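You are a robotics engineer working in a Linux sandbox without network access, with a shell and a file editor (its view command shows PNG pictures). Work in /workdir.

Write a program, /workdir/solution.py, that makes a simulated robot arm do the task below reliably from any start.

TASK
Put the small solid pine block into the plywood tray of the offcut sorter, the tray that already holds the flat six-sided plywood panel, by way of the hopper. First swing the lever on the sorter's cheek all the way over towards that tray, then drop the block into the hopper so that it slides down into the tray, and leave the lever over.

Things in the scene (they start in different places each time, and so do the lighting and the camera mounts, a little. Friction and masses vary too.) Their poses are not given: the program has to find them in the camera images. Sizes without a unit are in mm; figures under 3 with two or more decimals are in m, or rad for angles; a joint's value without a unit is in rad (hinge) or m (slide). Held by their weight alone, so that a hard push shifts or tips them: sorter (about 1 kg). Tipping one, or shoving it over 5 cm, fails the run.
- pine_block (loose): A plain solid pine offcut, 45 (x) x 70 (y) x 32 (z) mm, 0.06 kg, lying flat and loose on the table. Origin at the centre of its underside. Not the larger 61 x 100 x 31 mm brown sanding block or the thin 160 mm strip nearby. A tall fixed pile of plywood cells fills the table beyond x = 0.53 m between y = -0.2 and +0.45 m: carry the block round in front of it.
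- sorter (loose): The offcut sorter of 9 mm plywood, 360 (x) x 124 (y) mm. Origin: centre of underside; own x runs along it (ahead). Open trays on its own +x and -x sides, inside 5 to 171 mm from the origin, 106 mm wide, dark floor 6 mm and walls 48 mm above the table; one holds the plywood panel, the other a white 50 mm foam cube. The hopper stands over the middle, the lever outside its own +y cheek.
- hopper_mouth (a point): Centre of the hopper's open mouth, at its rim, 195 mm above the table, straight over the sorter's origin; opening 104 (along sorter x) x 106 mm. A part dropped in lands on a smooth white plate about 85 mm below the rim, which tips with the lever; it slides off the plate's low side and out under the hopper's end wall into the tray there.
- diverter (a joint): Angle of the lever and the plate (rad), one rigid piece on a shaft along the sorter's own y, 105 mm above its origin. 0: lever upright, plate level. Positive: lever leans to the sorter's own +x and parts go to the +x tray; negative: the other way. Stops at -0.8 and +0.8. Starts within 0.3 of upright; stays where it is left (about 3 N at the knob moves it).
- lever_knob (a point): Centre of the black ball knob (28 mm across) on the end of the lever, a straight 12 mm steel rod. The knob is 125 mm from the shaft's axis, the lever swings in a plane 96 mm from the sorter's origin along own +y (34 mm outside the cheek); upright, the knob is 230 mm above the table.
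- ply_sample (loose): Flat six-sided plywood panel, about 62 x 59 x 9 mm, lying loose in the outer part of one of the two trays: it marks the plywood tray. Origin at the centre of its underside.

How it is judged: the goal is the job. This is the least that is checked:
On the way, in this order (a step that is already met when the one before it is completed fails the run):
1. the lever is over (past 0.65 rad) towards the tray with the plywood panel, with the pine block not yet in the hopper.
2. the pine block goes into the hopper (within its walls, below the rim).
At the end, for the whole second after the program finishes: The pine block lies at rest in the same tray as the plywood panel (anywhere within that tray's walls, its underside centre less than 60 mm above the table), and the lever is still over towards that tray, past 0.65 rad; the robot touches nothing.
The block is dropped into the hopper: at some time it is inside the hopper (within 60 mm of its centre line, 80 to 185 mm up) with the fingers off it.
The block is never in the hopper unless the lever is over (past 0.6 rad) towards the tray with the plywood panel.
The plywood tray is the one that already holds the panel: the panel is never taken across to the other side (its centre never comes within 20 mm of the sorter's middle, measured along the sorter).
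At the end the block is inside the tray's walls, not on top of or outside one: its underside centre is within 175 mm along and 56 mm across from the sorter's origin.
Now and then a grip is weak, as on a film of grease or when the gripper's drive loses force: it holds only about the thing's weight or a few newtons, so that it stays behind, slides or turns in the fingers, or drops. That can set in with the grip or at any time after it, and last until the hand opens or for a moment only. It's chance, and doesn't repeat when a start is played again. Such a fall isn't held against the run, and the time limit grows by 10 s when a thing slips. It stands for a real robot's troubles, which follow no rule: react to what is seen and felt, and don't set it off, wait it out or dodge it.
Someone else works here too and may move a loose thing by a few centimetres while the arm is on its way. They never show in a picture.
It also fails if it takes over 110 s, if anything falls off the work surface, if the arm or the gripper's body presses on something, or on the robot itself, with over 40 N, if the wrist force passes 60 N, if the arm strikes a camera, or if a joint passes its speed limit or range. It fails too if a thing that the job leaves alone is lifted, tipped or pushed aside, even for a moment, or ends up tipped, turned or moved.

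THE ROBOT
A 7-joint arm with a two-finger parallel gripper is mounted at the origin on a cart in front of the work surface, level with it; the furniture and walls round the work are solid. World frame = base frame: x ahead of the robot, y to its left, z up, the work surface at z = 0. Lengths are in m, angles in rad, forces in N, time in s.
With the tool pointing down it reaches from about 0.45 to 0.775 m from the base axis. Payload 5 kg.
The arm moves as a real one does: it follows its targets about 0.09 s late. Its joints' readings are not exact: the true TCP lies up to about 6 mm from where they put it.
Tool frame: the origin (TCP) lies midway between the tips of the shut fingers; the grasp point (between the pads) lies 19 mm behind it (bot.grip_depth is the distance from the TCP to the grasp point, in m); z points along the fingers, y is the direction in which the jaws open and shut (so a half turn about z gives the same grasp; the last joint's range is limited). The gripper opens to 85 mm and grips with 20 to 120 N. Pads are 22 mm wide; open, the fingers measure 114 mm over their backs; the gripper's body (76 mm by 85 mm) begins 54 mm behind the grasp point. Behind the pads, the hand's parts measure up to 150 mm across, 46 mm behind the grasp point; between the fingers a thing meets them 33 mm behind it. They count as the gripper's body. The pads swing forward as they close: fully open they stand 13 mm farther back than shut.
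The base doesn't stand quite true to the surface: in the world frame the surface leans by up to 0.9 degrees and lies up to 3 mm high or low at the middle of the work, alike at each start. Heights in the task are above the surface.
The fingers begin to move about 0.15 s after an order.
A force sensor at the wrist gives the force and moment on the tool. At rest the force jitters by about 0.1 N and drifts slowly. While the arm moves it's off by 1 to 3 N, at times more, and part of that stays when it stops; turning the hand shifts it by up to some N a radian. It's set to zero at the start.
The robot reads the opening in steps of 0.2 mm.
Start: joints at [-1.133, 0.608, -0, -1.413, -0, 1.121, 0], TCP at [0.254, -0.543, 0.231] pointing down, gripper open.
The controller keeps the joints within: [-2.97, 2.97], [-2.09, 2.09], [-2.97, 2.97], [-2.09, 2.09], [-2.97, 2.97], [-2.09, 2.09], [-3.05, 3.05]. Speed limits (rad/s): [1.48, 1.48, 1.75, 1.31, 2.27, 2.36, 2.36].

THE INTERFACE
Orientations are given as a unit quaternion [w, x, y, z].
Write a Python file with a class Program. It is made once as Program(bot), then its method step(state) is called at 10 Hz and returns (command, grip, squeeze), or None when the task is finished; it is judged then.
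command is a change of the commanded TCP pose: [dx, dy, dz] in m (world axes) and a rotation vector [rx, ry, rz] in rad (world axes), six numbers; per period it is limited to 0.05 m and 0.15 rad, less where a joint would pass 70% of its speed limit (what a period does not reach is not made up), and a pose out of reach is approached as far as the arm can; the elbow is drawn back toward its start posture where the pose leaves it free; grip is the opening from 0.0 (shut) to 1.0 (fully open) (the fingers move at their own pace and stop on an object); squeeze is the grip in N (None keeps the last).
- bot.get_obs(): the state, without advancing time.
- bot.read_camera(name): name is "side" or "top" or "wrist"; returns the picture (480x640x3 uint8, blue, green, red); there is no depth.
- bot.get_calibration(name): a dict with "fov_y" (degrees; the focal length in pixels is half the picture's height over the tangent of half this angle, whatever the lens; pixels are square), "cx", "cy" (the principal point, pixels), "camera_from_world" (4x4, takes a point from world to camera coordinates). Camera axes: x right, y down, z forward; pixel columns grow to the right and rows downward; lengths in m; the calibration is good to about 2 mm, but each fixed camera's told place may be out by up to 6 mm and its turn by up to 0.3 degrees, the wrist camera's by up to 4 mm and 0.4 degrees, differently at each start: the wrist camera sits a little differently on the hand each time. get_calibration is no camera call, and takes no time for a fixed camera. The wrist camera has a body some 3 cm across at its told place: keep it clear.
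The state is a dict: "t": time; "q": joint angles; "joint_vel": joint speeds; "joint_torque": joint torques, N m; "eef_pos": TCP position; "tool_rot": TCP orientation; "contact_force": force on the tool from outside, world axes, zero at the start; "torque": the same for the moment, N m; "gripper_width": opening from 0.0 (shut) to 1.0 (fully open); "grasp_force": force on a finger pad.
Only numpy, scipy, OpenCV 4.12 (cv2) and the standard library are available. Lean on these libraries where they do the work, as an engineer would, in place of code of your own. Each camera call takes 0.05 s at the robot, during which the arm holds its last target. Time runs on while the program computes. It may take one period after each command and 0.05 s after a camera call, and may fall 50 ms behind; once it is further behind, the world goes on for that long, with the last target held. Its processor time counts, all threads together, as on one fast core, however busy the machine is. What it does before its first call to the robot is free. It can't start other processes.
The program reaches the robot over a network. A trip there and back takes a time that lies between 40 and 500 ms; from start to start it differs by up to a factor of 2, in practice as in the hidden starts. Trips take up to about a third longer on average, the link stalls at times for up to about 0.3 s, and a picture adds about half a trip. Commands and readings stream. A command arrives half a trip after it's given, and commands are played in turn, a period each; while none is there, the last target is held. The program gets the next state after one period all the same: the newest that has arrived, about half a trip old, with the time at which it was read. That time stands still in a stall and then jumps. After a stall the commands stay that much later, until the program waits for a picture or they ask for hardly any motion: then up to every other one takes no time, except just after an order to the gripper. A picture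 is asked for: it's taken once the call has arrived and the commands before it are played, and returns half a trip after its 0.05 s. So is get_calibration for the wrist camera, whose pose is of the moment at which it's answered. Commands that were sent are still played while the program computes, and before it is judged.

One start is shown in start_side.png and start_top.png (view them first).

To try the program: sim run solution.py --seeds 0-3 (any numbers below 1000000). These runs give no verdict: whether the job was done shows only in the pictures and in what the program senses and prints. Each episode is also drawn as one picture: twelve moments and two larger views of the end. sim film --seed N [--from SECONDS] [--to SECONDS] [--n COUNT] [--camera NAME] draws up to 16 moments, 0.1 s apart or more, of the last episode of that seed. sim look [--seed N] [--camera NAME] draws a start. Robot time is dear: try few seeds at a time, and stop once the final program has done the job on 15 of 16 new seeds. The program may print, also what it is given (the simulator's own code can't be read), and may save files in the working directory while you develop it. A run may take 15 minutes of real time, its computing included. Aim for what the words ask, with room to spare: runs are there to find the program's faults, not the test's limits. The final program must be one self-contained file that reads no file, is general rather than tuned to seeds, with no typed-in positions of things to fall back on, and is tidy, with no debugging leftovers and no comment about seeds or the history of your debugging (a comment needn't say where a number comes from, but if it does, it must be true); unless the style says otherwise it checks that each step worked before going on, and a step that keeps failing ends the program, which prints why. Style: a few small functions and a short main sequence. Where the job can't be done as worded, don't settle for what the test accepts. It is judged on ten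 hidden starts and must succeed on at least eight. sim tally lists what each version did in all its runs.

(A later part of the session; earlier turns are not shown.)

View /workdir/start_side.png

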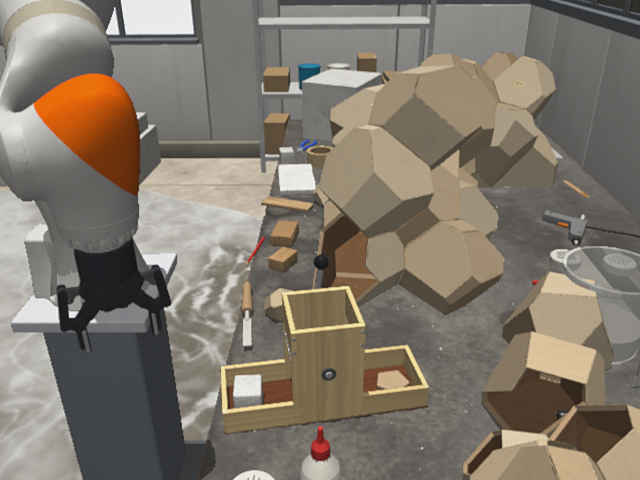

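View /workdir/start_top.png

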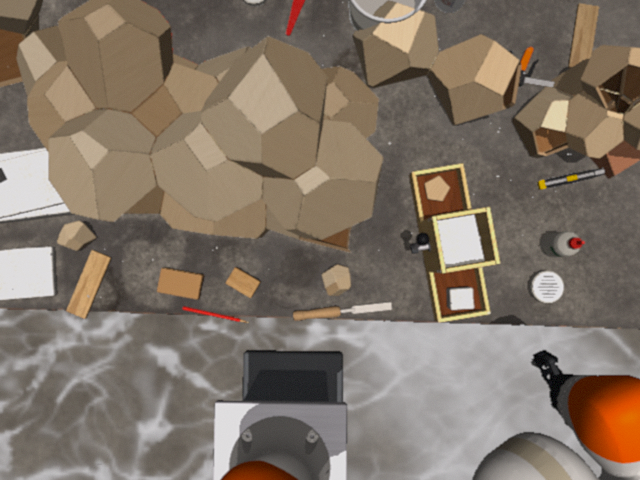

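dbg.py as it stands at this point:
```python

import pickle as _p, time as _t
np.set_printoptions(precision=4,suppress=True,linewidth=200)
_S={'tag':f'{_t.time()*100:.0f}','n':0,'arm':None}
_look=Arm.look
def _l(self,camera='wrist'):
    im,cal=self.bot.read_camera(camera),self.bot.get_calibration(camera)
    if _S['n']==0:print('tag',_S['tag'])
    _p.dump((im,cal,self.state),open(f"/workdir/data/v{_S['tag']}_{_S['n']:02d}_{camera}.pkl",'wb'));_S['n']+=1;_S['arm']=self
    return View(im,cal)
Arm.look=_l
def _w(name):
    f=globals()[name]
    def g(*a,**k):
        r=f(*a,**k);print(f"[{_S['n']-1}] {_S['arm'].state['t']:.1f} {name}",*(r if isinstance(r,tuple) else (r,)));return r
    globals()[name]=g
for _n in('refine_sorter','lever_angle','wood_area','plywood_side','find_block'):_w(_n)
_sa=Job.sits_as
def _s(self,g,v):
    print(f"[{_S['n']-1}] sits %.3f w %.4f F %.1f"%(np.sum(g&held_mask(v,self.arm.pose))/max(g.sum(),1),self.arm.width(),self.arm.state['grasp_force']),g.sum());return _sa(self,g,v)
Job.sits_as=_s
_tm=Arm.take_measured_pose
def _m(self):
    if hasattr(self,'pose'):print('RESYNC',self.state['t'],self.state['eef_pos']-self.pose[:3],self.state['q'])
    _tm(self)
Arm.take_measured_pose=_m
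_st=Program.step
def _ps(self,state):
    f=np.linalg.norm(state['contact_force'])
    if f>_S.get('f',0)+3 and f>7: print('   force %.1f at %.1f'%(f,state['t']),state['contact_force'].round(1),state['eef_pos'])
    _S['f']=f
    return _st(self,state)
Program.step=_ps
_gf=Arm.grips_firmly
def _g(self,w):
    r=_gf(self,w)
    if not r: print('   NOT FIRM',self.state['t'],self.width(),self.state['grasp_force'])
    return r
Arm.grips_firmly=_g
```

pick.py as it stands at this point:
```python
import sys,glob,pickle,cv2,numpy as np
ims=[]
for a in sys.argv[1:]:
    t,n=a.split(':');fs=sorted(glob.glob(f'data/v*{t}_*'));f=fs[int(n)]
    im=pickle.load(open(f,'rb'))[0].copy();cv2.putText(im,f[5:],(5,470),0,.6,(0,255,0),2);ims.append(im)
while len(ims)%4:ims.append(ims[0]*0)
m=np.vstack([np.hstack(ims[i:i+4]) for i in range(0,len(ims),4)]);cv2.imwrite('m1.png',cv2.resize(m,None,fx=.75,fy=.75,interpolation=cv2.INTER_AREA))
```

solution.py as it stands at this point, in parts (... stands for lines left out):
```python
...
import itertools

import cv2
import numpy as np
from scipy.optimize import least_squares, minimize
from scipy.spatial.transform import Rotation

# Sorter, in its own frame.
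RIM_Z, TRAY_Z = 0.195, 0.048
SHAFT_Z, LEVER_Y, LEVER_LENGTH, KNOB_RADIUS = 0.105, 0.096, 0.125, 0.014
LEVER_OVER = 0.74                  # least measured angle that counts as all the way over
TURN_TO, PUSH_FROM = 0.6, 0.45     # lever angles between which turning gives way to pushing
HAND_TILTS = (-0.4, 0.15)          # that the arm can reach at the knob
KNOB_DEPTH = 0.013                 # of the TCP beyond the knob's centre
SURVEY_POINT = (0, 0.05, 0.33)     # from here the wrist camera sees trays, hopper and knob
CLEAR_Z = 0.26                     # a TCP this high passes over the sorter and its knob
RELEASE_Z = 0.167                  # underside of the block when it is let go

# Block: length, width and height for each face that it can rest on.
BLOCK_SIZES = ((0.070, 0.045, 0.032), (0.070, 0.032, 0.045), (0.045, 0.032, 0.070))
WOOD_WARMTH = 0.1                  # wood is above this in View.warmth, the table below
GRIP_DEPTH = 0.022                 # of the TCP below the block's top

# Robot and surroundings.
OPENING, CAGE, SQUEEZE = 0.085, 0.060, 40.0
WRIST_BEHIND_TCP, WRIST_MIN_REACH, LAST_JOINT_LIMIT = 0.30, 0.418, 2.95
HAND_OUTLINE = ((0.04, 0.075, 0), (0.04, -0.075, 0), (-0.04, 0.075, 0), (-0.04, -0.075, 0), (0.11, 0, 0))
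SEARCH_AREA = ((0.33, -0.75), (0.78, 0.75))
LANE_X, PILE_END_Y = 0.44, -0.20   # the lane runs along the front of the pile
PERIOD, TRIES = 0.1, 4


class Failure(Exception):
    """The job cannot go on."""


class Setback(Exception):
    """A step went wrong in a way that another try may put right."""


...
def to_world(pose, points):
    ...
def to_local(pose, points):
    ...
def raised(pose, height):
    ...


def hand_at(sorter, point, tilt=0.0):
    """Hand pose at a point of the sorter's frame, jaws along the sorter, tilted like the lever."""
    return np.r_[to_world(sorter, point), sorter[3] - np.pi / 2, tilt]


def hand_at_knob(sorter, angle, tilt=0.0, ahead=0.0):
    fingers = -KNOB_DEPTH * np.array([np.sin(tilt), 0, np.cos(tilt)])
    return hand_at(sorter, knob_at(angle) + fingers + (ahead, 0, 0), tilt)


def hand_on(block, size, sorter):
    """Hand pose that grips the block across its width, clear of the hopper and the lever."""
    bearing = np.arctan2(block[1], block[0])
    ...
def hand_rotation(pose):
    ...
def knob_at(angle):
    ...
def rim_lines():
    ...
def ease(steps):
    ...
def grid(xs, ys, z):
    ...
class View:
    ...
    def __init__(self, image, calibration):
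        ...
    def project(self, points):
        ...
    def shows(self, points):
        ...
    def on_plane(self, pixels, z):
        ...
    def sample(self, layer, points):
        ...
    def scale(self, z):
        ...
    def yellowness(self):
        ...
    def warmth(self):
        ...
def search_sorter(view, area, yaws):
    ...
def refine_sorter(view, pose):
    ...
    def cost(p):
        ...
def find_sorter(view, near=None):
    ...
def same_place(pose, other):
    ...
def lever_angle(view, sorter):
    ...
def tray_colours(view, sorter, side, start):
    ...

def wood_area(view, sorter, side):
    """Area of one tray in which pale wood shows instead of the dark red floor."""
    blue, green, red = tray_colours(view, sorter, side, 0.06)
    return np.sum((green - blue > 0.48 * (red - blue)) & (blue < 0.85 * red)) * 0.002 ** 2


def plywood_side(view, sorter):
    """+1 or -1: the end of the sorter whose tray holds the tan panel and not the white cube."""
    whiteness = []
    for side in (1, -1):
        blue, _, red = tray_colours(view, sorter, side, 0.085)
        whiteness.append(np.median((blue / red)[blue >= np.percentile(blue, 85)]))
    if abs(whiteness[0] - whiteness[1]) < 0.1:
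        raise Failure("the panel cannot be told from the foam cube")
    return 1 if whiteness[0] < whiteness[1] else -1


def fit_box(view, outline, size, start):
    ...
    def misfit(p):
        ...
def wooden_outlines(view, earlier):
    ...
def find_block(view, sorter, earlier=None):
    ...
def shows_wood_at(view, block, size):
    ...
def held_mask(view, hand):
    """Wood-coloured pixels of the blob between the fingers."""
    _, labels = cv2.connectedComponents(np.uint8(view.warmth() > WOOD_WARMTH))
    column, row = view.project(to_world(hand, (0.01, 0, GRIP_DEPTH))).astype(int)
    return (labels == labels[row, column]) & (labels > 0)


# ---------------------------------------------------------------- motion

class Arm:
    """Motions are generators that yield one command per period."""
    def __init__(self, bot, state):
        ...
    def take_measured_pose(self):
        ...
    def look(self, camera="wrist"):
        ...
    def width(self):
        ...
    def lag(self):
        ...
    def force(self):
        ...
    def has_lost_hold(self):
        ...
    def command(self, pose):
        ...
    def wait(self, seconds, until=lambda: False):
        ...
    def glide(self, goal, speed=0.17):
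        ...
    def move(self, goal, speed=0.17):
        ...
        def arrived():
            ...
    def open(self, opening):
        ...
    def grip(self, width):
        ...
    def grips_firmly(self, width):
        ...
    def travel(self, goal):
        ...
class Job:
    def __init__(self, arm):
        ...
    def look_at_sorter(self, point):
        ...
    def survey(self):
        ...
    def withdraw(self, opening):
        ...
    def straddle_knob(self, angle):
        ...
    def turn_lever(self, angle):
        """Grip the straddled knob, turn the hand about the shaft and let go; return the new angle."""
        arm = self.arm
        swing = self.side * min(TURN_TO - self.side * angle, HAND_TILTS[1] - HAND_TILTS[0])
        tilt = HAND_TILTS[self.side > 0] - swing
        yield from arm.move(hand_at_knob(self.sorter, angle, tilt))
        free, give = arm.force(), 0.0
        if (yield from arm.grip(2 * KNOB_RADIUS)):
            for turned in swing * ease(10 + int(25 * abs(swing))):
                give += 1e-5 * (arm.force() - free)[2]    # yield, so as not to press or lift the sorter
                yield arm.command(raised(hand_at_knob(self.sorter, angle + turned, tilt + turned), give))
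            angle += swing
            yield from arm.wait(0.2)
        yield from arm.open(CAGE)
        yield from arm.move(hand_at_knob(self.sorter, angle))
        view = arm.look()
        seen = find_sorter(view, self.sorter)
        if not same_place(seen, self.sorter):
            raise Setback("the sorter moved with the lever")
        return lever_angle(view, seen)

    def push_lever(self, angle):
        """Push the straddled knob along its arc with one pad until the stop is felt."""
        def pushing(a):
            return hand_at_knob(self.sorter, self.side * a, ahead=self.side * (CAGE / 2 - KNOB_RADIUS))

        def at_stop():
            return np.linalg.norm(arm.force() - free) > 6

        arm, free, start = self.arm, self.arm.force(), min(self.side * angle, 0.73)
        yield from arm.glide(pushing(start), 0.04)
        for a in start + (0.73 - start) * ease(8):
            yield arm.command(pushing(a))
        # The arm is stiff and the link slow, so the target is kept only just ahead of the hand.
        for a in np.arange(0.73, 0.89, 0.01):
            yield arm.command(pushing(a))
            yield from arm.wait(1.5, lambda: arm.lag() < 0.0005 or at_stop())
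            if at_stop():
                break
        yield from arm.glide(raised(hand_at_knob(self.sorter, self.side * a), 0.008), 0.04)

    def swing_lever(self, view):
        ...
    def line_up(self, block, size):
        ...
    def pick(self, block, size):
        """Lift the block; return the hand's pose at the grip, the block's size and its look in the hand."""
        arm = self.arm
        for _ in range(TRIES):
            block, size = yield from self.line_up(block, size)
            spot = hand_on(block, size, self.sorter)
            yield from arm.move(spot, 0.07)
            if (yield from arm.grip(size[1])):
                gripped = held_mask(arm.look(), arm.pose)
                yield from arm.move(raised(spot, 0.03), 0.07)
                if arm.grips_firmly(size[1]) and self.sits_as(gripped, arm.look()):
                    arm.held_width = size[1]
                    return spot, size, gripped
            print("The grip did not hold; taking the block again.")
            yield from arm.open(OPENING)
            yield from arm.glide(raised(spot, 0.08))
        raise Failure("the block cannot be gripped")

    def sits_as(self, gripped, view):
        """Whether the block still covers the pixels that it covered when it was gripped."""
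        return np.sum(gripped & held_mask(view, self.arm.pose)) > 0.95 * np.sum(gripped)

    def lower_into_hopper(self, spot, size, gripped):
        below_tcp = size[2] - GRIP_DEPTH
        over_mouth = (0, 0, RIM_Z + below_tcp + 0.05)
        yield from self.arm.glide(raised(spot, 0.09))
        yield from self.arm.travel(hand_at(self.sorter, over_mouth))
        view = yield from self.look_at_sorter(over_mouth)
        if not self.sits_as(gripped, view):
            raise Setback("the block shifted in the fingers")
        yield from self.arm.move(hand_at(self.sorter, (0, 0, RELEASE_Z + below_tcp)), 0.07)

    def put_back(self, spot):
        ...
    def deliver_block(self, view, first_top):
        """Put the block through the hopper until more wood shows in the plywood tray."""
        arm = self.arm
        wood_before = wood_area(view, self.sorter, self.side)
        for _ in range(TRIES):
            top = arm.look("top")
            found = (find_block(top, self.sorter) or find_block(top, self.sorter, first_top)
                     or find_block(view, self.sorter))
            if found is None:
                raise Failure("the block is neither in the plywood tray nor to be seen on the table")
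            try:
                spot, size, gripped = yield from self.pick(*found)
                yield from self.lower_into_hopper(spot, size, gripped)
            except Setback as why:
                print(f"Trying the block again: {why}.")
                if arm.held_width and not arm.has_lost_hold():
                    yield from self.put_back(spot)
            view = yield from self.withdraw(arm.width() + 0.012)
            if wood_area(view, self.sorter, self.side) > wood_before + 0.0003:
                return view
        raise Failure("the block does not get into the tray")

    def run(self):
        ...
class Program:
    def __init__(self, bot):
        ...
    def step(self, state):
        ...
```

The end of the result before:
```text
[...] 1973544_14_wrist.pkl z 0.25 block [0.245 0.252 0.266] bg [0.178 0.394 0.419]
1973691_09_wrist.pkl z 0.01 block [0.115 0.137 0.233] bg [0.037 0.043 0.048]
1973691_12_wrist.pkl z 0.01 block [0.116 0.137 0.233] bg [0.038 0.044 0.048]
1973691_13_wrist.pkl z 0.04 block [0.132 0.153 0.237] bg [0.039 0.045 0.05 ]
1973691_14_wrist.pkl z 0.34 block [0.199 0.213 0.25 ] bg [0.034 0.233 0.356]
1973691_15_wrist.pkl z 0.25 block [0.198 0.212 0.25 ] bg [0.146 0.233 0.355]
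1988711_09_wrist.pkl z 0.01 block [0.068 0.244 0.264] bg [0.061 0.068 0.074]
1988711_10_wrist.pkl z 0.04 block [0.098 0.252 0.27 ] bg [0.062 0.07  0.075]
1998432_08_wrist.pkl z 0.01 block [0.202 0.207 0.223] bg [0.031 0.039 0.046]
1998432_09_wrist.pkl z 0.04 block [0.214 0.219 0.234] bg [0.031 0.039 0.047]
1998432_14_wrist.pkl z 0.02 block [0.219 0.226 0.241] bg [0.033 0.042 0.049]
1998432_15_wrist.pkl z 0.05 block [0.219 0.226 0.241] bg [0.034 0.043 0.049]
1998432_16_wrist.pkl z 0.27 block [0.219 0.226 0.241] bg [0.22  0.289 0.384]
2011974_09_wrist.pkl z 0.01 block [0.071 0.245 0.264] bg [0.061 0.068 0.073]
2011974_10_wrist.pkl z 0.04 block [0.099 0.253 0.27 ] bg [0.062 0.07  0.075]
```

```bash
cd /workdir; python3 - <<'E'
s=open('solution.py').read()
def rep(a,b,new):
    global s
    i=s.index(a);j=s.index(b,i);s=s[:i]+new+s[j:]
def sub(a,b):
    global s
    assert a in s,a
    s=s.replace(a,b)
sub("WOOD_WARMTH = 0.1  ","WOOD_WARMTH = 0.14 ")
rep("    def sits_as","    def lower_into_hopper","")
sub("self.sits_as(gripped, arm.look())","still_covers(arm.look(), gripped)")
sub("self.sits_as(gripped, view)","still_covers(view, gripped)")
sub('''(labels > 0)
''','''(labels > 0)


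def still_covers(view, mask):
    """Whether the held block still covers the pixels that it covered when it was gripped."""
    return np.sum(view.warmth()[mask] > 0.6 * WOOD_WARMTH) > 0.95 * np.sum(mask)
''')
sub('''def plywood_side''','''def plate_is_clear(view, sorter, side):
    """Whether the tipped plate shows white, with no wood lying on it."""
    plate = grid(np.linspace(-0.025, 0.025, 11), np.linspace(-0.035, 0.035, 15), SHAFT_Z + 0.005)
    plate[..., 2] -= side * plate[..., 0] * np.tan(LEVER_STOP)
    return np.mean(view.sample(view.warmth(), to_world(sorter, plate)) > WOOD_WARMTH) < 0.15


def plywood_side''')
sub("LEVER_OVER = 0.74                  # least measured angle that counts as all the way over","LEVER_STOP, LEVER_OVER = 0.8, 0.74  # the stop, and the least measured angle that counts as there")
sub('''            if wood_area(view, self.sorter, self.side) > wood_before''','''            if not plate_is_clear(view, self.sorter, self.side):
                raise Failure("the block is stuck in the hopper")
            if wood_area(view, self.sorter, self.side) > wood_before''')
sub('''give))
            angle += swing
''','''give))
                if not arm.grips_firmly(2 * KNOB_RADIUS):
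                    break
            angle += turned
''')
sub('''        arm, free, start = self.arm, self.arm.force(), min(self.side * angle, 0.73)
        yield from arm.glide(pushing(start), 0.04)
        for a in start + (0.73 - start) * ease(8):''','''        arm, free = self.arm, self.arm.force()
        feel_from = LEVER_STOP - 0.07
        start = min(self.side * angle, feel_from)
        yield from arm.glide(pushing(start), 0.04)
        for a in start + (feel_from - start) * ease(8):''')
sub("np.arange(0.73, 0.89, 0.01)","np.arange(feel_from, LEVER_STOP + 0.09, 0.01)")
sub('''def hand_at_knob(sorter, angle, tilt=0.0, ahead=0.0):
''','''def hand_at_knob(sorter, angle, tilt=0.0, ahead=0.0):
    """Hand pose with the knob between the pads, or shifted ahead of that along the sorter."""
''')
rep("# Sorter, in its own frame","class Failure",'''# Sorter, in its own frame.
RIM_Z, TRAY_Z = 0.195, 0.048
SHAFT_Z, LEVER_Y, LEVER_LENGTH, KNOB_RADIUS = 0.105, 0.096, 0.125, 0.014
LEVER_STOP, LEVER_OVER = 0.8, 0.74  # the stop, and the least measured angle that counts as there
TURN_TO, PUSH_FROM = 0.6, 0.45      # lever angles between which turning gives way to pushing
HAND_TILTS = (-0.4, 0.15)           # range that keeps the wrist well within reach at the knob
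KNOB_DEPTH = 0.013                  # of the TCP beyond the knob's centre
SURVEY_POINT = (0, 0.05, 0.33)      # from here the wrist camera sees trays, hopper and knob
CLEAR_Z = 0.26                      # a TCP this high passes over the sorter and its knob
RELEASE_Z = 0.167                   # underside of the block when it is let go

# Block: length, width and height for each face that it can rest on.
BLOCK_SIZES = ((0.070, 0.045, 0.032), (0.070, 0.032, 0.045), (0.045, 0.032, 0.070))
GRIP_DEPTH = 0.022                  # of the TCP below the block's top
WOOD_WARMTH = 0.14                  # wood is above this in View.warmth, the table below

# Robot and surroundings.
OPENING, CAGE, SQUEEZE = 0.085, 0.060, 40.0
WRIST_BEHIND_TCP, WRIST_MIN_REACH, LAST_JOINT_LIMIT = 0.30, 0.418, 2.95
HAND_OUTLINE = ((0.04, 0.075, 0), (0.04, -0.075, 0), (-0.04, 0.075, 0), (-0.04, -0.075, 0),
                (0.11, 0, 0))       # from above: the body's corners and the camera
SEARCH_AREA = ((0.33, -0.75), (0.78, 0.75))
LANE_X, PILE_END_Y = 0.44, -0.20    # the lane runs along the front of the pile
PERIOD, TRIES = 0.1, 4


''')
open('solution.py','w').write(s)
d=open('dbg.py').read()
i=d.index("_sa=Job.sits_as");j=d.index("_tm=Arm")
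d=d[:i]+'''_sa=still_covers
def still_covers(v,g):
    print(f"[{_S['n']-1}] sits %.3f"%np.mean(v.warmth()[g]>.6*WOOD_WARMTH),g.sum());return _sa(v,g)
'''+d[j:]
d=d.replace("_S={'tag':f'{_t.time()*100:.0f}'","import os as _o\n_S={'tag':f'{_t.time()*1e4:.0f}'")
open('dbg.py','w').write(d)
E
cat > t6.py <<'E'
from solution import *
import pickle,glob
L=lambda f:View(*pickle.load(open(f,'rb'))[:2])
for t in ('46402','55429','55412','55422','67322','67331','73544','73691','98432','11974'):
    fs=sorted(glob.glob(f'data/v*{t}_*'));top=L(fs[0]);s=find_sorter(top);side=plywood_side(top,s);v=L(fs[-1]);s=find_sorter(v,s)
    plate = grid(np.linspace(-0.025, 0.025, 11), np.linspace(-0.035, 0.035, 15), SHAFT_Z + 0.005);plate[..., 2] -= side * plate[..., 0] * np.tan(LEVER_STOP)
    print(t,plate_is_clear(v,s,side),v.sample(v.warmth(),to_world(s,plate)).max())
E
python3 t6.py; sed -n '/^# -* motion/,$p' solution.py
```

```text
46402 True 0.052284047
55429 True 0.008970375
55412 True 0.024953691
55422 True 0.038364124
67322 True 0.027624745
67331 True 0.04603847
73544 True 0.04493737
73691 True 0.035433926
98432 True 0.034017608
11974 True 0.06315088
# ---------------------------------------------------------------- motion

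class Arm:
    """Motions are generators that yield one command per period."""

    def __init__(self, bot, state):
        self.bot, self.state, self.opening = bot, state, OPENING
        self.held_width = None
        self.take_measured_pose()

    def take_measured_pose(self):
        self.rotation = Rotation.from_quat(self.state["tool_rot"], scalar_first=True)
        roll, _, yaw = self.rotation.as_euler("xyz")
        x, y, z = self.state["eef_pos"]
        yaw = np.unwrap([np.arctan2(y, x), yaw])[1]
        self.pose = np.array([x, y, z, yaw, np.pi - roll % (2 * np.pi)])

    def look(self, camera="wrist"):
        return View(self.bot.read_camera(camera), self.bot.get_calibration(camera))

    def width(self):
        return self.state["gripper_width"] * OPENING

    def lag(self):
        return np.linalg.norm(self.state["eef_pos"] - self.pose[:3])

    def force(self):
        return np.array(self.state["contact_force"])

    def has_lost_hold(self):
        return self.held_width is not None and self.width() < self.held_width - 0.015

    def command(self, pose):
        if self.has_lost_hold():
            raise Setback("the block fell out of the fingers")
        rotation = hand_rotation(pose)
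        change = np.append(pose[:3] - self.pose[:3], (rotation * self.rotation.inv()).as_rotvec())
        self.pose, self.rotation = pose, rotation
        return change

    def wait(self, seconds, until=lambda: False):
        """Hold still; tell whether the condition came true in time."""
        for _ in range(round(seconds / PERIOD)):
            yield self.command(self.pose)
            if until():
                return True
        return False

    def glide(self, goal, speed=0.17):
        """Straight move with a smooth start and stop, without waiting for the arm to arrive."""
        start = self.pose
        seconds = max(np.linalg.norm((goal - start)[:3]) / speed, np.abs(goal - start)[3:].max() / 0.6)
        for share in ease(int(seconds / PERIOD) + 3):
            yield self.command(start + share * (goal - start))

    def move(self, goal, speed=0.17):
        """Go to the goal and come to rest there, making up for any motion the controller dropped."""
        def arrived():
            measured = Rotation.from_quat(self.state["tool_rot"], scalar_first=True)
            return self.lag() < 0.0006 and (measured * self.rotation.inv()).magnitude() < 0.004

        for _ in range(TRIES):
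            if not np.allclose(goal, self.pose):
                yield from self.glide(goal, speed)
            if (yield from self.wait(2.0, arrived)):
                return
            self.take_measured_pose()
            if np.linalg.norm(self.force()) > 15:
                raise Setback("the hand met an obstacle")
        raise Setback("the arm did not reach its goal")

    def open(self, opening):
        self.held_width, self.opening = None, min(opening, OPENING)
        yield from self.wait(2.0, lambda: abs(self.width() - self.opening) < 0.002)

    def grip(self, width):
        """Shut the fingers; tell whether they now press firmly on a thing of that width."""
        self.opening = 0.0
        yield from self.wait(2.0, lambda: self.state["grasp_force"] > SQUEEZE / 2 or self.width() < width / 2)
        yield from self.wait(0.3)
        return self.grips_firmly(width)

    def grips_firmly(self, width):
        return abs(self.width() - width) < 0.005 and self.state["grasp_force"] > SQUEEZE / 2

    def travel(self, goal):
        """Go to the goal by way of the lane: low along the pile, and high beside the sorter."""
        low = np.array([LANE_X, PILE_END_Y + 0.08, 0.13, -np.pi / 2, 0])
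        high = np.array([LANE_X, PILE_END_Y - 0.01, CLEAR_Z + 0.03, -np.pi / 2, 0])
        from_lane, to_lane = self.pose[1] > low[1], goal[1] > low[1]
        route = [] if from_lane == to_lane else [low, high] if from_lane else [high, low]
        if not from_lane and self.pose[2] < CLEAR_Z:
            route.insert(0, raised(self.pose, high[2] - self.pose[2]))
        if not to_lane and goal[2] < CLEAR_Z - 0.02:
            route.append(raised(goal, high[2] - goal[2]))
        for corner in route:
            yield from self.glide(corner)
        yield from self.move(goal)


# ---------------------------------------------------------------- the job

class Job:
    def __init__(self, arm):
        self.arm, self.sorter, self.side = arm, None, None

    def look_at_sorter(self, point):
        """Look from a point of the sorter's frame, following the sorter if it has been moved."""
        for _ in range(TRIES):
            yield from self.arm.move(hand_at(self.sorter, point))
            view, expected = self.arm.look(), self.sorter
            self.sorter = find_sorter(view, expected)
            if same_place(self.sorter, expected):
                return view
        raise Setback("the sorter does not stay put")

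    def survey(self):
        yield from self.arm.travel(hand_at(self.sorter, SURVEY_POINT))
        return (yield from self.look_at_sorter(SURVEY_POINT))

    def withdraw(self, opening):
        """Let go of anything held, rise clear of it and survey the sorter."""
        yield from self.arm.open(opening)
        yield from self.arm.glide(raised(self.arm.pose, np.clip(SURVEY_POINT[2] - self.arm.pose[2], 0, 0.07)))
        self.arm.opening = OPENING
        return (yield from self.survey())

    def straddle_knob(self, angle):
        """Lower the open fingers on either side of the knob; return the lever's angle."""
        self.arm.opening = CAGE
        view = yield from self.look_at_sorter(knob_at(angle) + (0, -0.02, 0.05))
        angle = lever_angle(view, self.sorter)
        yield from self.arm.glide(raised(hand_at_knob(self.sorter, angle), 0.035))
        yield from self.arm.glide(hand_at_knob(self.sorter, angle), 0.06)
        return angle

    def turn_lever(self, angle):
        """Grip the straddled knob, turn the hand about the shaft and let go; return the new angle."""
        arm = self.arm
        swing = self.side * min(TURN_TO - self.side * angle, HAND_TILTS[1] - HAND_TILTS[0])
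        tilt = HAND_TILTS[self.side > 0] - swing
        yield from arm.move(hand_at_knob(self.sorter, angle, tilt))
        free, give = arm.force(), 0.0
        if (yield from arm.grip(2 * KNOB_RADIUS)):
            for turned in swing * ease(10 + int(25 * abs(swing))):
                give += 1e-5 * (arm.force() - free)[2]    # yield, so as not to press or lift the sorter
                yield arm.command(raised(hand_at_knob(self.sorter, angle + turned, tilt + turned), give))
                if not arm.grips_firmly(2 * KNOB_RADIUS):
                    break
            angle += turned
            yield from arm.wait(0.2)
        yield from arm.open(CAGE)
        yield from arm.move(hand_at_knob(self.sorter, angle))
        view = arm.look()
        seen = find_sorter(view, self.sorter)
        if not same_place(seen, self.sorter):
            raise Setback("the sorter moved with the lever")
        return lever_angle(view, seen)

    def push_lever(self, angle):
        """Push the straddled knob along its arc with one pad until the stop is felt."""
        def pushing(a):
            return hand_at_knob(self.sorter, self.side * a, ahead=self.side * (CAGE / 2 - KNOB_RADIUS))

        def at_stop():
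            return np.linalg.norm(arm.force() - free) > 6

        arm, free = self.arm, self.arm.force()
        feel_from = LEVER_STOP - 0.07
        start = min(self.side * angle, feel_from)
        yield from arm.glide(pushing(start), 0.04)
        for a in start + (feel_from - start) * ease(8):
            yield arm.command(pushing(a))
        # The arm is stiff and the link slow, so the target is kept only just ahead of the hand.
        for a in np.arange(feel_from, LEVER_STOP + 0.09, 0.01):
            yield arm.command(pushing(a))
            yield from arm.wait(1.5, lambda: arm.lag() < 0.0005 or at_stop())
            if at_stop():
                break
        yield from arm.glide(raised(hand_at_knob(self.sorter, self.side * a), 0.008), 0.04)

    def swing_lever(self, view):
        """Get the lever to its stop; return a survey view that shows it there."""
        for _ in range(TRIES):
            angle = lever_angle(view, self.sorter)
            if self.side * angle > LEVER_OVER:
                return view
            try:
                angle = yield from self.straddle_knob(angle)
                for _ in range(2):
                    if self.side * angle < PUSH_FROM:
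                        angle = yield from self.turn_lever(angle)
                if self.side * angle >= PUSH_FROM:
                    yield from self.push_lever(angle)
            except Setback as why:
                print(f"Trying the lever again: {why}.")
            view = yield from self.withdraw(CAGE)
        raise Failure("the lever does not reach its stop")

    def line_up(self, block, size):
        """Follow the block with the wrist camera until the hand is just above it."""
        yield from self.arm.travel(raised(hand_on(block, size, self.sorter), 0.14))
        for looks in range(TRIES + 1):
            view, expected = self.arm.look(), block
            found = find_block(view, self.sorter)
            if found:
                block, size = found
            elif shows_wood_at(view, block, size):    # no clean outline: keep the estimate, grip high
                block = raised(block, max(0.004 - block[2], 0))
            else:
                raise Setback("the wrist camera does not see the block")
            if looks and np.linalg.norm(block[:2] - expected[:2]) < 0.005:
                return block, size
            yield from self.arm.move(raised(hand_on(block, size, self.sorter), 0.06))
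        raise Setback("the block does not stay put")

    def pick(self, block, size):
        """Lift the block; return the hand's pose at the grip, the block's size and its look in the hand."""
        arm = self.arm
        for _ in range(TRIES):
            block, size = yield from self.line_up(block, size)
            spot = hand_on(block, size, self.sorter)
            yield from arm.move(spot, 0.07)
            if (yield from arm.grip(size[1])):
                gripped = held_mask(arm.look(), arm.pose)
                yield from arm.move(raised(spot, 0.03), 0.07)
                if arm.grips_firmly(size[1]) and still_covers(arm.look(), gripped):
                    arm.held_width = size[1]
                    return spot, size, gripped
            print("The grip did not hold; taking the block again.")
            yield from arm.open(OPENING)
            yield from arm.glide(raised(spot, 0.08))
        raise Failure("the block cannot be gripped")

    def lower_into_hopper(self, spot, size, gripped):
        below_tcp = size[2] - GRIP_DEPTH
        over_mouth = (0, 0, RIM_Z + below_tcp + 0.05)
        yield from self.arm.glide(raised(spot, 0.09))
        yield from self.arm.travel(hand_at(self.sorter, over_mouth))
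        view = yield from self.look_at_sorter(over_mouth)
        if not still_covers(view, gripped):
            raise Setback("the block shifted in the fingers")
        yield from self.arm.move(hand_at(self.sorter, (0, 0, RELEASE_Z + below_tcp)), 0.07)

    def put_back(self, spot):
        """Return to just above where the block was picked, with room for it to hang low."""
        self.arm.held_width = None
        yield from self.arm.travel(raised(spot, 0.09))
        yield from self.arm.move(raised(spot, 0.03), 0.07)

    def deliver_block(self, view, first_top):
        """Put the block through the hopper until more wood shows in the plywood tray."""
        arm = self.arm
        wood_before = wood_area(view, self.sorter, self.side)
        for _ in range(TRIES):
            top = arm.look("top")
            found = (find_block(top, self.sorter) or find_block(top, self.sorter, first_top)
                     or find_block(view, self.sorter))
            if found is None:
                raise Failure("the block is neither in the plywood tray nor to be seen on the table")
            try:
                spot, size, gripped = yield from self.pick(*found)
                yield from self.lower_into_hopper(spot, size, gripped)
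            except Setback as why:
                print(f"Trying the block again: {why}.")
                if arm.held_width and not arm.has_lost_hold():
                    yield from self.put_back(spot)
            view = yield from self.withdraw(arm.width() + 0.012)
            if not plate_is_clear(view, self.sorter, self.side):
                raise Failure("the block is stuck in the hopper")
            if wood_area(view, self.sorter, self.side) > wood_before + 0.0003:
                return view
        raise Failure("the block does not get into the tray")

    def run(self):
        top = self.arm.look("top")
        self.sorter = find_sorter(top)
        self.side = plywood_side(top, self.sorter)
        view = yield from self.survey()
        view = yield from self.swing_lever(view)
        view = yield from self.deliver_block(view, top)
        yield from self.swing_lever(view)
        print("Done: the block is in the plywood tray and the lever is over.")


class Program:
    def __init__(self, bot):
        self.bot, self.arm, self.commands = bot, None, None

    def step(self, state):
        if self.arm is None:
            self.arm = Arm(self.bot, state)
            self.commands = Job(self.arm).run()
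        self.arm.state = state
        try:
            return next(self.commands), self.arm.opening / OPENING, SQUEEZE
        except (Failure, Setback) as why:
            print(f"Stopped: {why}.")
        except StopIteration:
            pass
        return None
```

```bash
cd /workdir; sim run solution.py --seeds 100-107
```

```text
seed 100: ran (55.12 s, 1.02 s of it while the program computed)
  peaks (forces smoothed over 0.04 s; joint_speed as a share of its limit): {'wrist_N': 13.46, 'joint_speed': 0.61}
  printed:
    Done: the block is in the plywood tray and the lever is over.
seed 101: ran (50.78 s, 1.01 s of it while the program computed)
  peaks (forces smoothed over 0.04 s; joint_speed as a share of its limit): {'wrist_N': 9.65, 'joint_speed': 0.6}
  printed:
    Done: the block is in the plywood tray and the lever is over.
seed 102: ran (51.06 s, 0.97 s of it while the program computed)
  peaks (forces smoothed over 0.04 s; joint_speed as a share of its limit): {'wrist_N': 12.58, 'joint_speed': 0.56}; upsets: ['pine_block was moved 26 mm at 28.0 s']
  printed:
    Done: the block is in the plywood tray and the lever is over.
seed 103: ran (54.54 s, 0.99 s of it while the program computed)
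  peaks (forces smoothed over 0.04 s; joint_speed as a share of its limit): {'wrist_N': 12.7, 'joint_speed': 0.53}; upsets: ['pine_block was moved 18 mm at 30.0 s']
  printed:
    Done: the block is in the plywood tray and the lever is over.
seed 104: ran (48.74 s, 0.99 s of it while the program computed)
  peaks (forces smoothed over 0.04 s; joint_speed as a share of its limit): {'wrist_N': 12.22, 'joint_speed': 0.6}
  printed:
    Done: the block is in the plywood tray and the lever is over.
seed 105: ran (52.83 s, 0.99 s of it while the program computed)
  peaks (forces smoothed over 0.04 s; joint_speed as a share of its limit): {'wrist_N': 13.76, 'joint_speed': 0.58}; upsets: ['pine_block was moved 29 mm at 30.0 s']
  printed:
    Done: the block is in the plywood tray and the lever is over.
seed 106: ran (53.35 s, 1.16 s of it while the program computed)
  peaks (forces smoothed over 0.04 s; joint_speed as a share of its limit): {'wrist_N': 12.4, 'joint_speed': 0.6}
  printed:
    Done: the block is in the plywood tray and the lever is over.
seed 107: ran (61.83 s, 1.15 s of it while the program computed)
  peaks (forces smoothed over 0.04 s; joint_speed as a share of its limit): {'wrist_N': 9.07, 'joint_speed': 0.57}
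  printed:
    The grip did not hold; taking the block again.
    Done: the block is in the plywood tray and the lever is over.
seed 100 drawn, picture: /workdir/pics/film_28_100.png
seed 101 drawn, picture: /workdir/pics/film_28_101.png
seed 102 drawn, picture: /workdir/pics/film_28_102.png
seed 103 drawn, picture: /workdir/pics/film_28_103.png
seed 104 drawn, picture: /workdir/pics/film_28_104.png
seed 105 drawn, picture: /workdir/pics/film_28_105.png
seed 106 drawn, picture: /workdir/pics/film_28_106.png
seed 107 drawn, picture: /workdir/pics/film_28_107.png
8 run
```

```bash
cd /workdir; sim run solution.py --seeds 108-115 | grep -v drawn; python3 - <<'E'
import cv2,glob,numpy as np
for name,rng in(('m1',range(100,108)),('m2',range(108,116))):
    ims=[]
    for s in rng:
        im=cv2.imread(sorted(glob.glob(f'pics/film_*_{s}.png'))[-1])
        w=im[690:960,100:560].copy();cv2.putText(w,str(s),(5,260),0,.8,(0,255,0),2)
        sd=cv2.resize(im[560:675,960:1156],(460,270),interpolation=cv2.INTER_CUBIC)
        ims.append(np.hstack([w,sd]))
    cv2.imwrite(name+'.png',np.vstack([np.hstack(ims[i:i+2]) for i in range(0,8,2)]))
E
```

View /workdir/m1.png

View /workdir/m2.png

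```text
seed 108: ran (48.11 s, 1.16 s of it while the program computed)
  peaks (forces smoothed over 0.04 s; joint_speed as a share of its limit): {'wrist_N': 10.77, 'joint_speed': 0.59}; upsets: ['pine_block was moved 27 mm at 26.3 s']
  printed:
    Done: the block is in the plywood tray and the lever is over.
seed 109: ran (68.56 s, 1.15 s of it while the program computed)
  peaks (forces smoothed over 0.04 s; joint_speed as a share of its limit): {'wrist_N': 22.93, 'joint_speed': 0.55}
  printed:
    The grip did not hold; taking the block again.
    Done: the block is in the plywood tray and the lever is over.
seed 110: ran (52.06 s, 1.05 s of it while the program computed)
  peaks (forces smoothed over 0.04 s; joint_speed as a share of its limit): {'wrist_N': 15.51, 'joint_speed': 0.6}
  printed:
    Done: the block is in the plywood tray and the lever is over.
seed 111: ran (53.68 s, 1.02 s of it while the program computed)
  peaks (forces smoothed over 0.04 s; joint_speed as a share of its limit): {'wrist_N': 13.14, 'joint_speed': 0.55}
  printed:
    Done: the block is in the plywood tray and the lever is over.
seed 112: ran (55.18 s, 1.02 s of it while the program computed)
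  peaks (forces smoothed over 0.04 s; joint_speed as a share of its limit): {'wrist_N': 12.36, 'joint_speed': 0.53}
  printed:
    Done: the block is in the plywood tray and the lever is over.
seed 113: ran (49.4 s, 1.23 s of it while the program computed)
  peaks (forces smoothed over 0.04 s; joint_speed as a share of its limit): {'wrist_N': 16.5, 'joint_speed': 0.56}
  printed:
    Done: the block is in the plywood tray and the lever is over.
seed 114: ran (53.85 s, 1.19 s of it while the program computed)
  peaks (forces smoothed over 0.04 s; joint_speed as a share of its limit): {'wrist_N': 9.29, 'joint_speed': 0.58}
  printed:
    Done: the block is in the plywood tray and the lever is over.
seed 115: ran (44.63 s, 0.92 s of it while the program computed)
  peaks (forces smoothed over 0.04 s; joint_speed as a share of its limit): {'wrist_N': 13.99, 'joint_speed': 0.56}
  printed:
    Done: the block is in the plywood tray and the lever is over.
8 run
```

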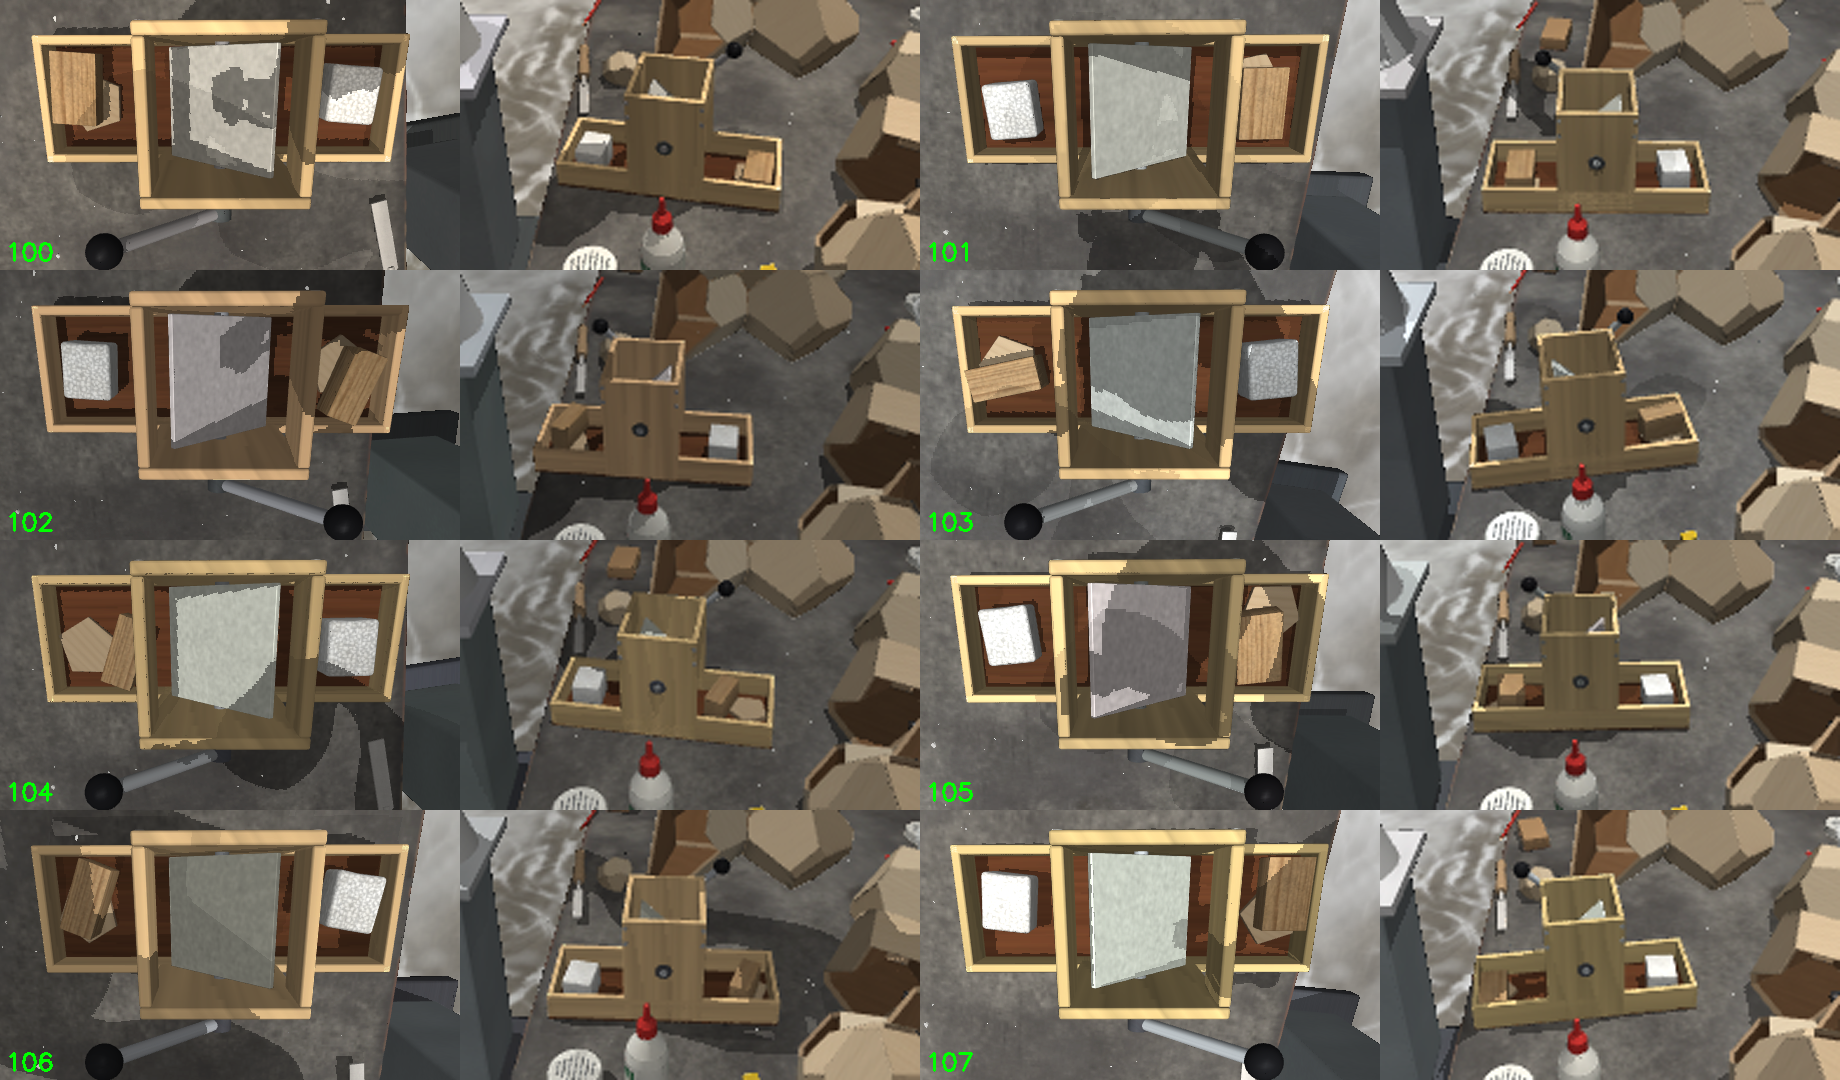

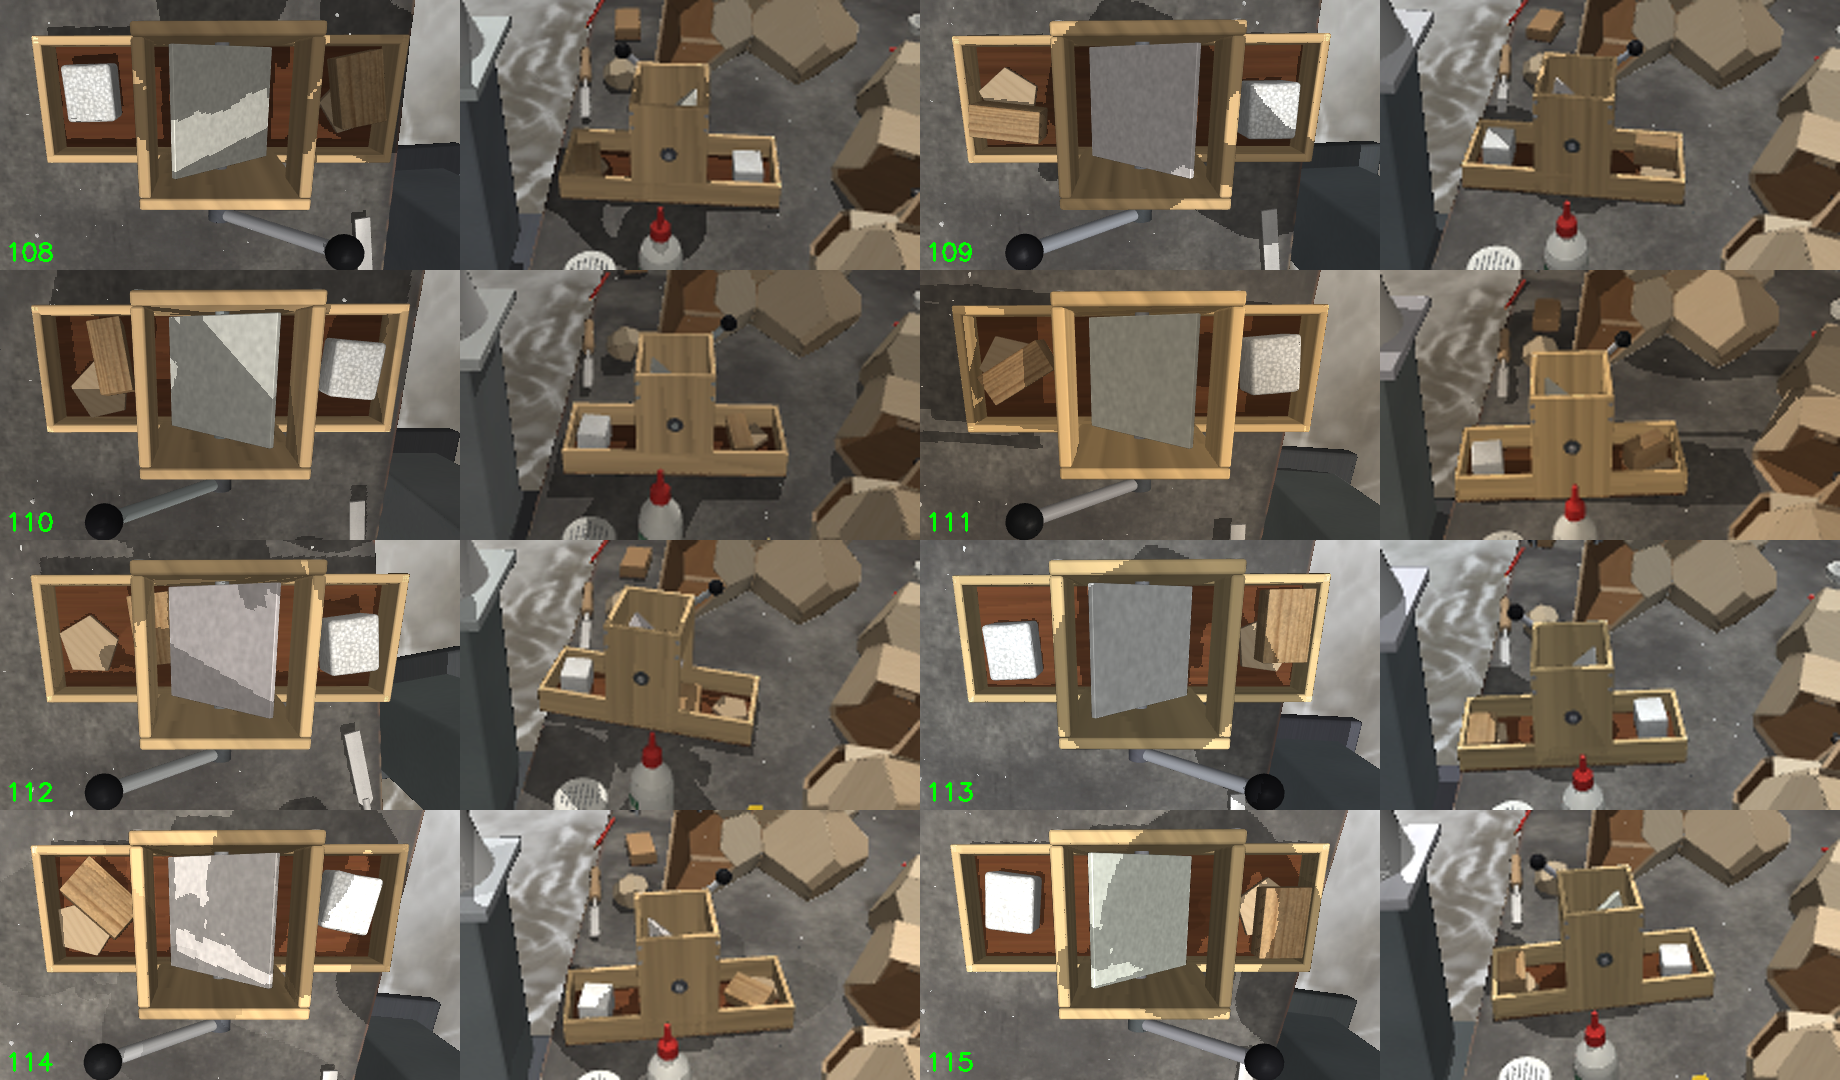

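```bash
cd /workdir; sim tally; wc -l solution.py; grep -nE "pickle|open\(f|seed|debug" solution.py; sed -n 1,50p solution.py; mkdir -p dev_scratch; mv an.py base.py dbg*.py dev*.py inj.py mont.py pick.py probe.py prog1.py t?.py m1.png m2.png data dev_scratch/; ls
```

```text
version 1, probe.py: 2 runs, on seeds 0-1; peak wrist force 0 N, highest fall 0 mm, largest shift of a thing to be left alone 0 mm
version 2, dev.py: 1 runs, on seeds 0; peak wrist force 13 N, highest fall 51 mm, largest shift of a thing to be left alone 2 mm
version 3, dev.py: 3 runs, on seeds 1-3; peak wrist force 18 N, highest fall 54 mm, largest shift of a thing to be left alone 230 mm
version 4, dev.py: 1 runs, on seeds 1; peak wrist force 16 N, highest fall 62 mm, largest shift of a thing to be left alone 2 mm
version 5, dev.py: 4 runs, on seeds 2-5; peak wrist force 13 N, highest fall 78 mm, largest shift of a thing to be left alone 5 mm
version 6, dev.py: 6 runs, on seeds 6-11; peak wrist force 17 N, highest fall 67 mm, largest shift of a thing to be left alone 5 mm
version 7, dev_inj.py: 1 runs, on seeds 8; peak wrist force 12 N, highest fall 26 mm, largest shift of a thing to be left alone 11 mm
version 8, dev_inj2.py: 1 runs, on seeds 3; peak wrist force 15 N, highest fall 126 mm, largest shift of a thing to be left alone 12 mm
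version 9, dev_inj.py: 1 runs, on seeds 8; peak wrist force 11 N, highest fall 64 mm, largest shift of a thing to be left alone 12 mm
version 10, solution.py as it stands: 16 runs, on seeds 100-115; peak wrist force 23 N, highest fall 77 mm, largest shift of a thing to be left alone 6 mm
638 solution.py
"""Swing the sorter's lever towards the plywood tray, then drop the pine block down the hopper.

A pose is (x, y, z, yaw) in the world frame; the hand's has a fifth number, its tilt in the plane
of the jaws. Lengths are in m. The top camera finds things roughly and the wrist camera measures
them again just before the hand acts on them.

A sideways push on the upright lever slides the sorter instead of turning the lever. So the hand
grips the knob and turns with the lever, and pushes only the last, downhill part of the swing.
"""
import itertools

import cv2
import numpy as np
from scipy.optimize import least_squares, minimize
from scipy.spatial.transform import Rotation

# Sorter, in its own frame.
RIM_Z, TRAY_Z = 0.195, 0.048
SHAFT_Z, LEVER_Y, LEVER_LENGTH, KNOB_RADIUS = 0.105, 0.096, 0.125, 0.014
LEVER_STOP, LEVER_OVER = 0.8, 0.74  # the stop, and the least measured angle that counts as there
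TURN_TO, PUSH_FROM = 0.6, 0.45      # lever angles between which turning gives way to pushing
HAND_TILTS = (-0.4, 0.15)           # range that keeps the wrist well within reach at the knob
KNOB_DEPTH = 0.013                  # of the TCP beyond the knob's centre
SURVEY_POINT = (0, 0.05, 0.33)      # from here the wrist camera sees trays, hopper and knob
CLEAR_Z = 0.26                      # a TCP this high passes over the sorter and its knob
RELEASE_Z = 0.167                   # underside of the block when it is let go

# Block: length, width and height for each face that it can rest on.
BLOCK_SIZES = ((0.070, 0.045, 0.032), (0.070, 0.032, 0.045), (0.045, 0.032, 0.070))
GRIP_DEPTH = 0.022                  # of the TCP below the block's top
WOOD_WARMTH = 0.14                  # wood is above this in View.warmth, the table below

# Robot and surroundings.
OPENING, CAGE, SQUEEZE = 0.085, 0.060, 40.0
WRIST_BEHIND_TCP, WRIST_MIN_REACH, LAST_JOINT_LIMIT = 0.30, 0.418, 2.95
HAND_OUTLINE = ((0.04, 0.075, 0), (0.04, -0.075, 0), (-0.04, 0.075, 0), (-0.04, -0.075, 0),
                (0.11, 0, 0))       # from above: the body's corners and the camera
SEARCH_AREA = ((0.33, -0.75), (0.78, 0.75))
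LANE_X, PILE_END_Y = 0.44, -0.20    # the lane runs along the front of the pile
PERIOD, TRIES = 0.1, 4


class Failure(Exception):
    """The job cannot go on."""


class Setback(Exception):
    """A step went wrong in a way that another try may put right."""


dev_scratch
pics
solution.py
start_side.png
start_top.png
```

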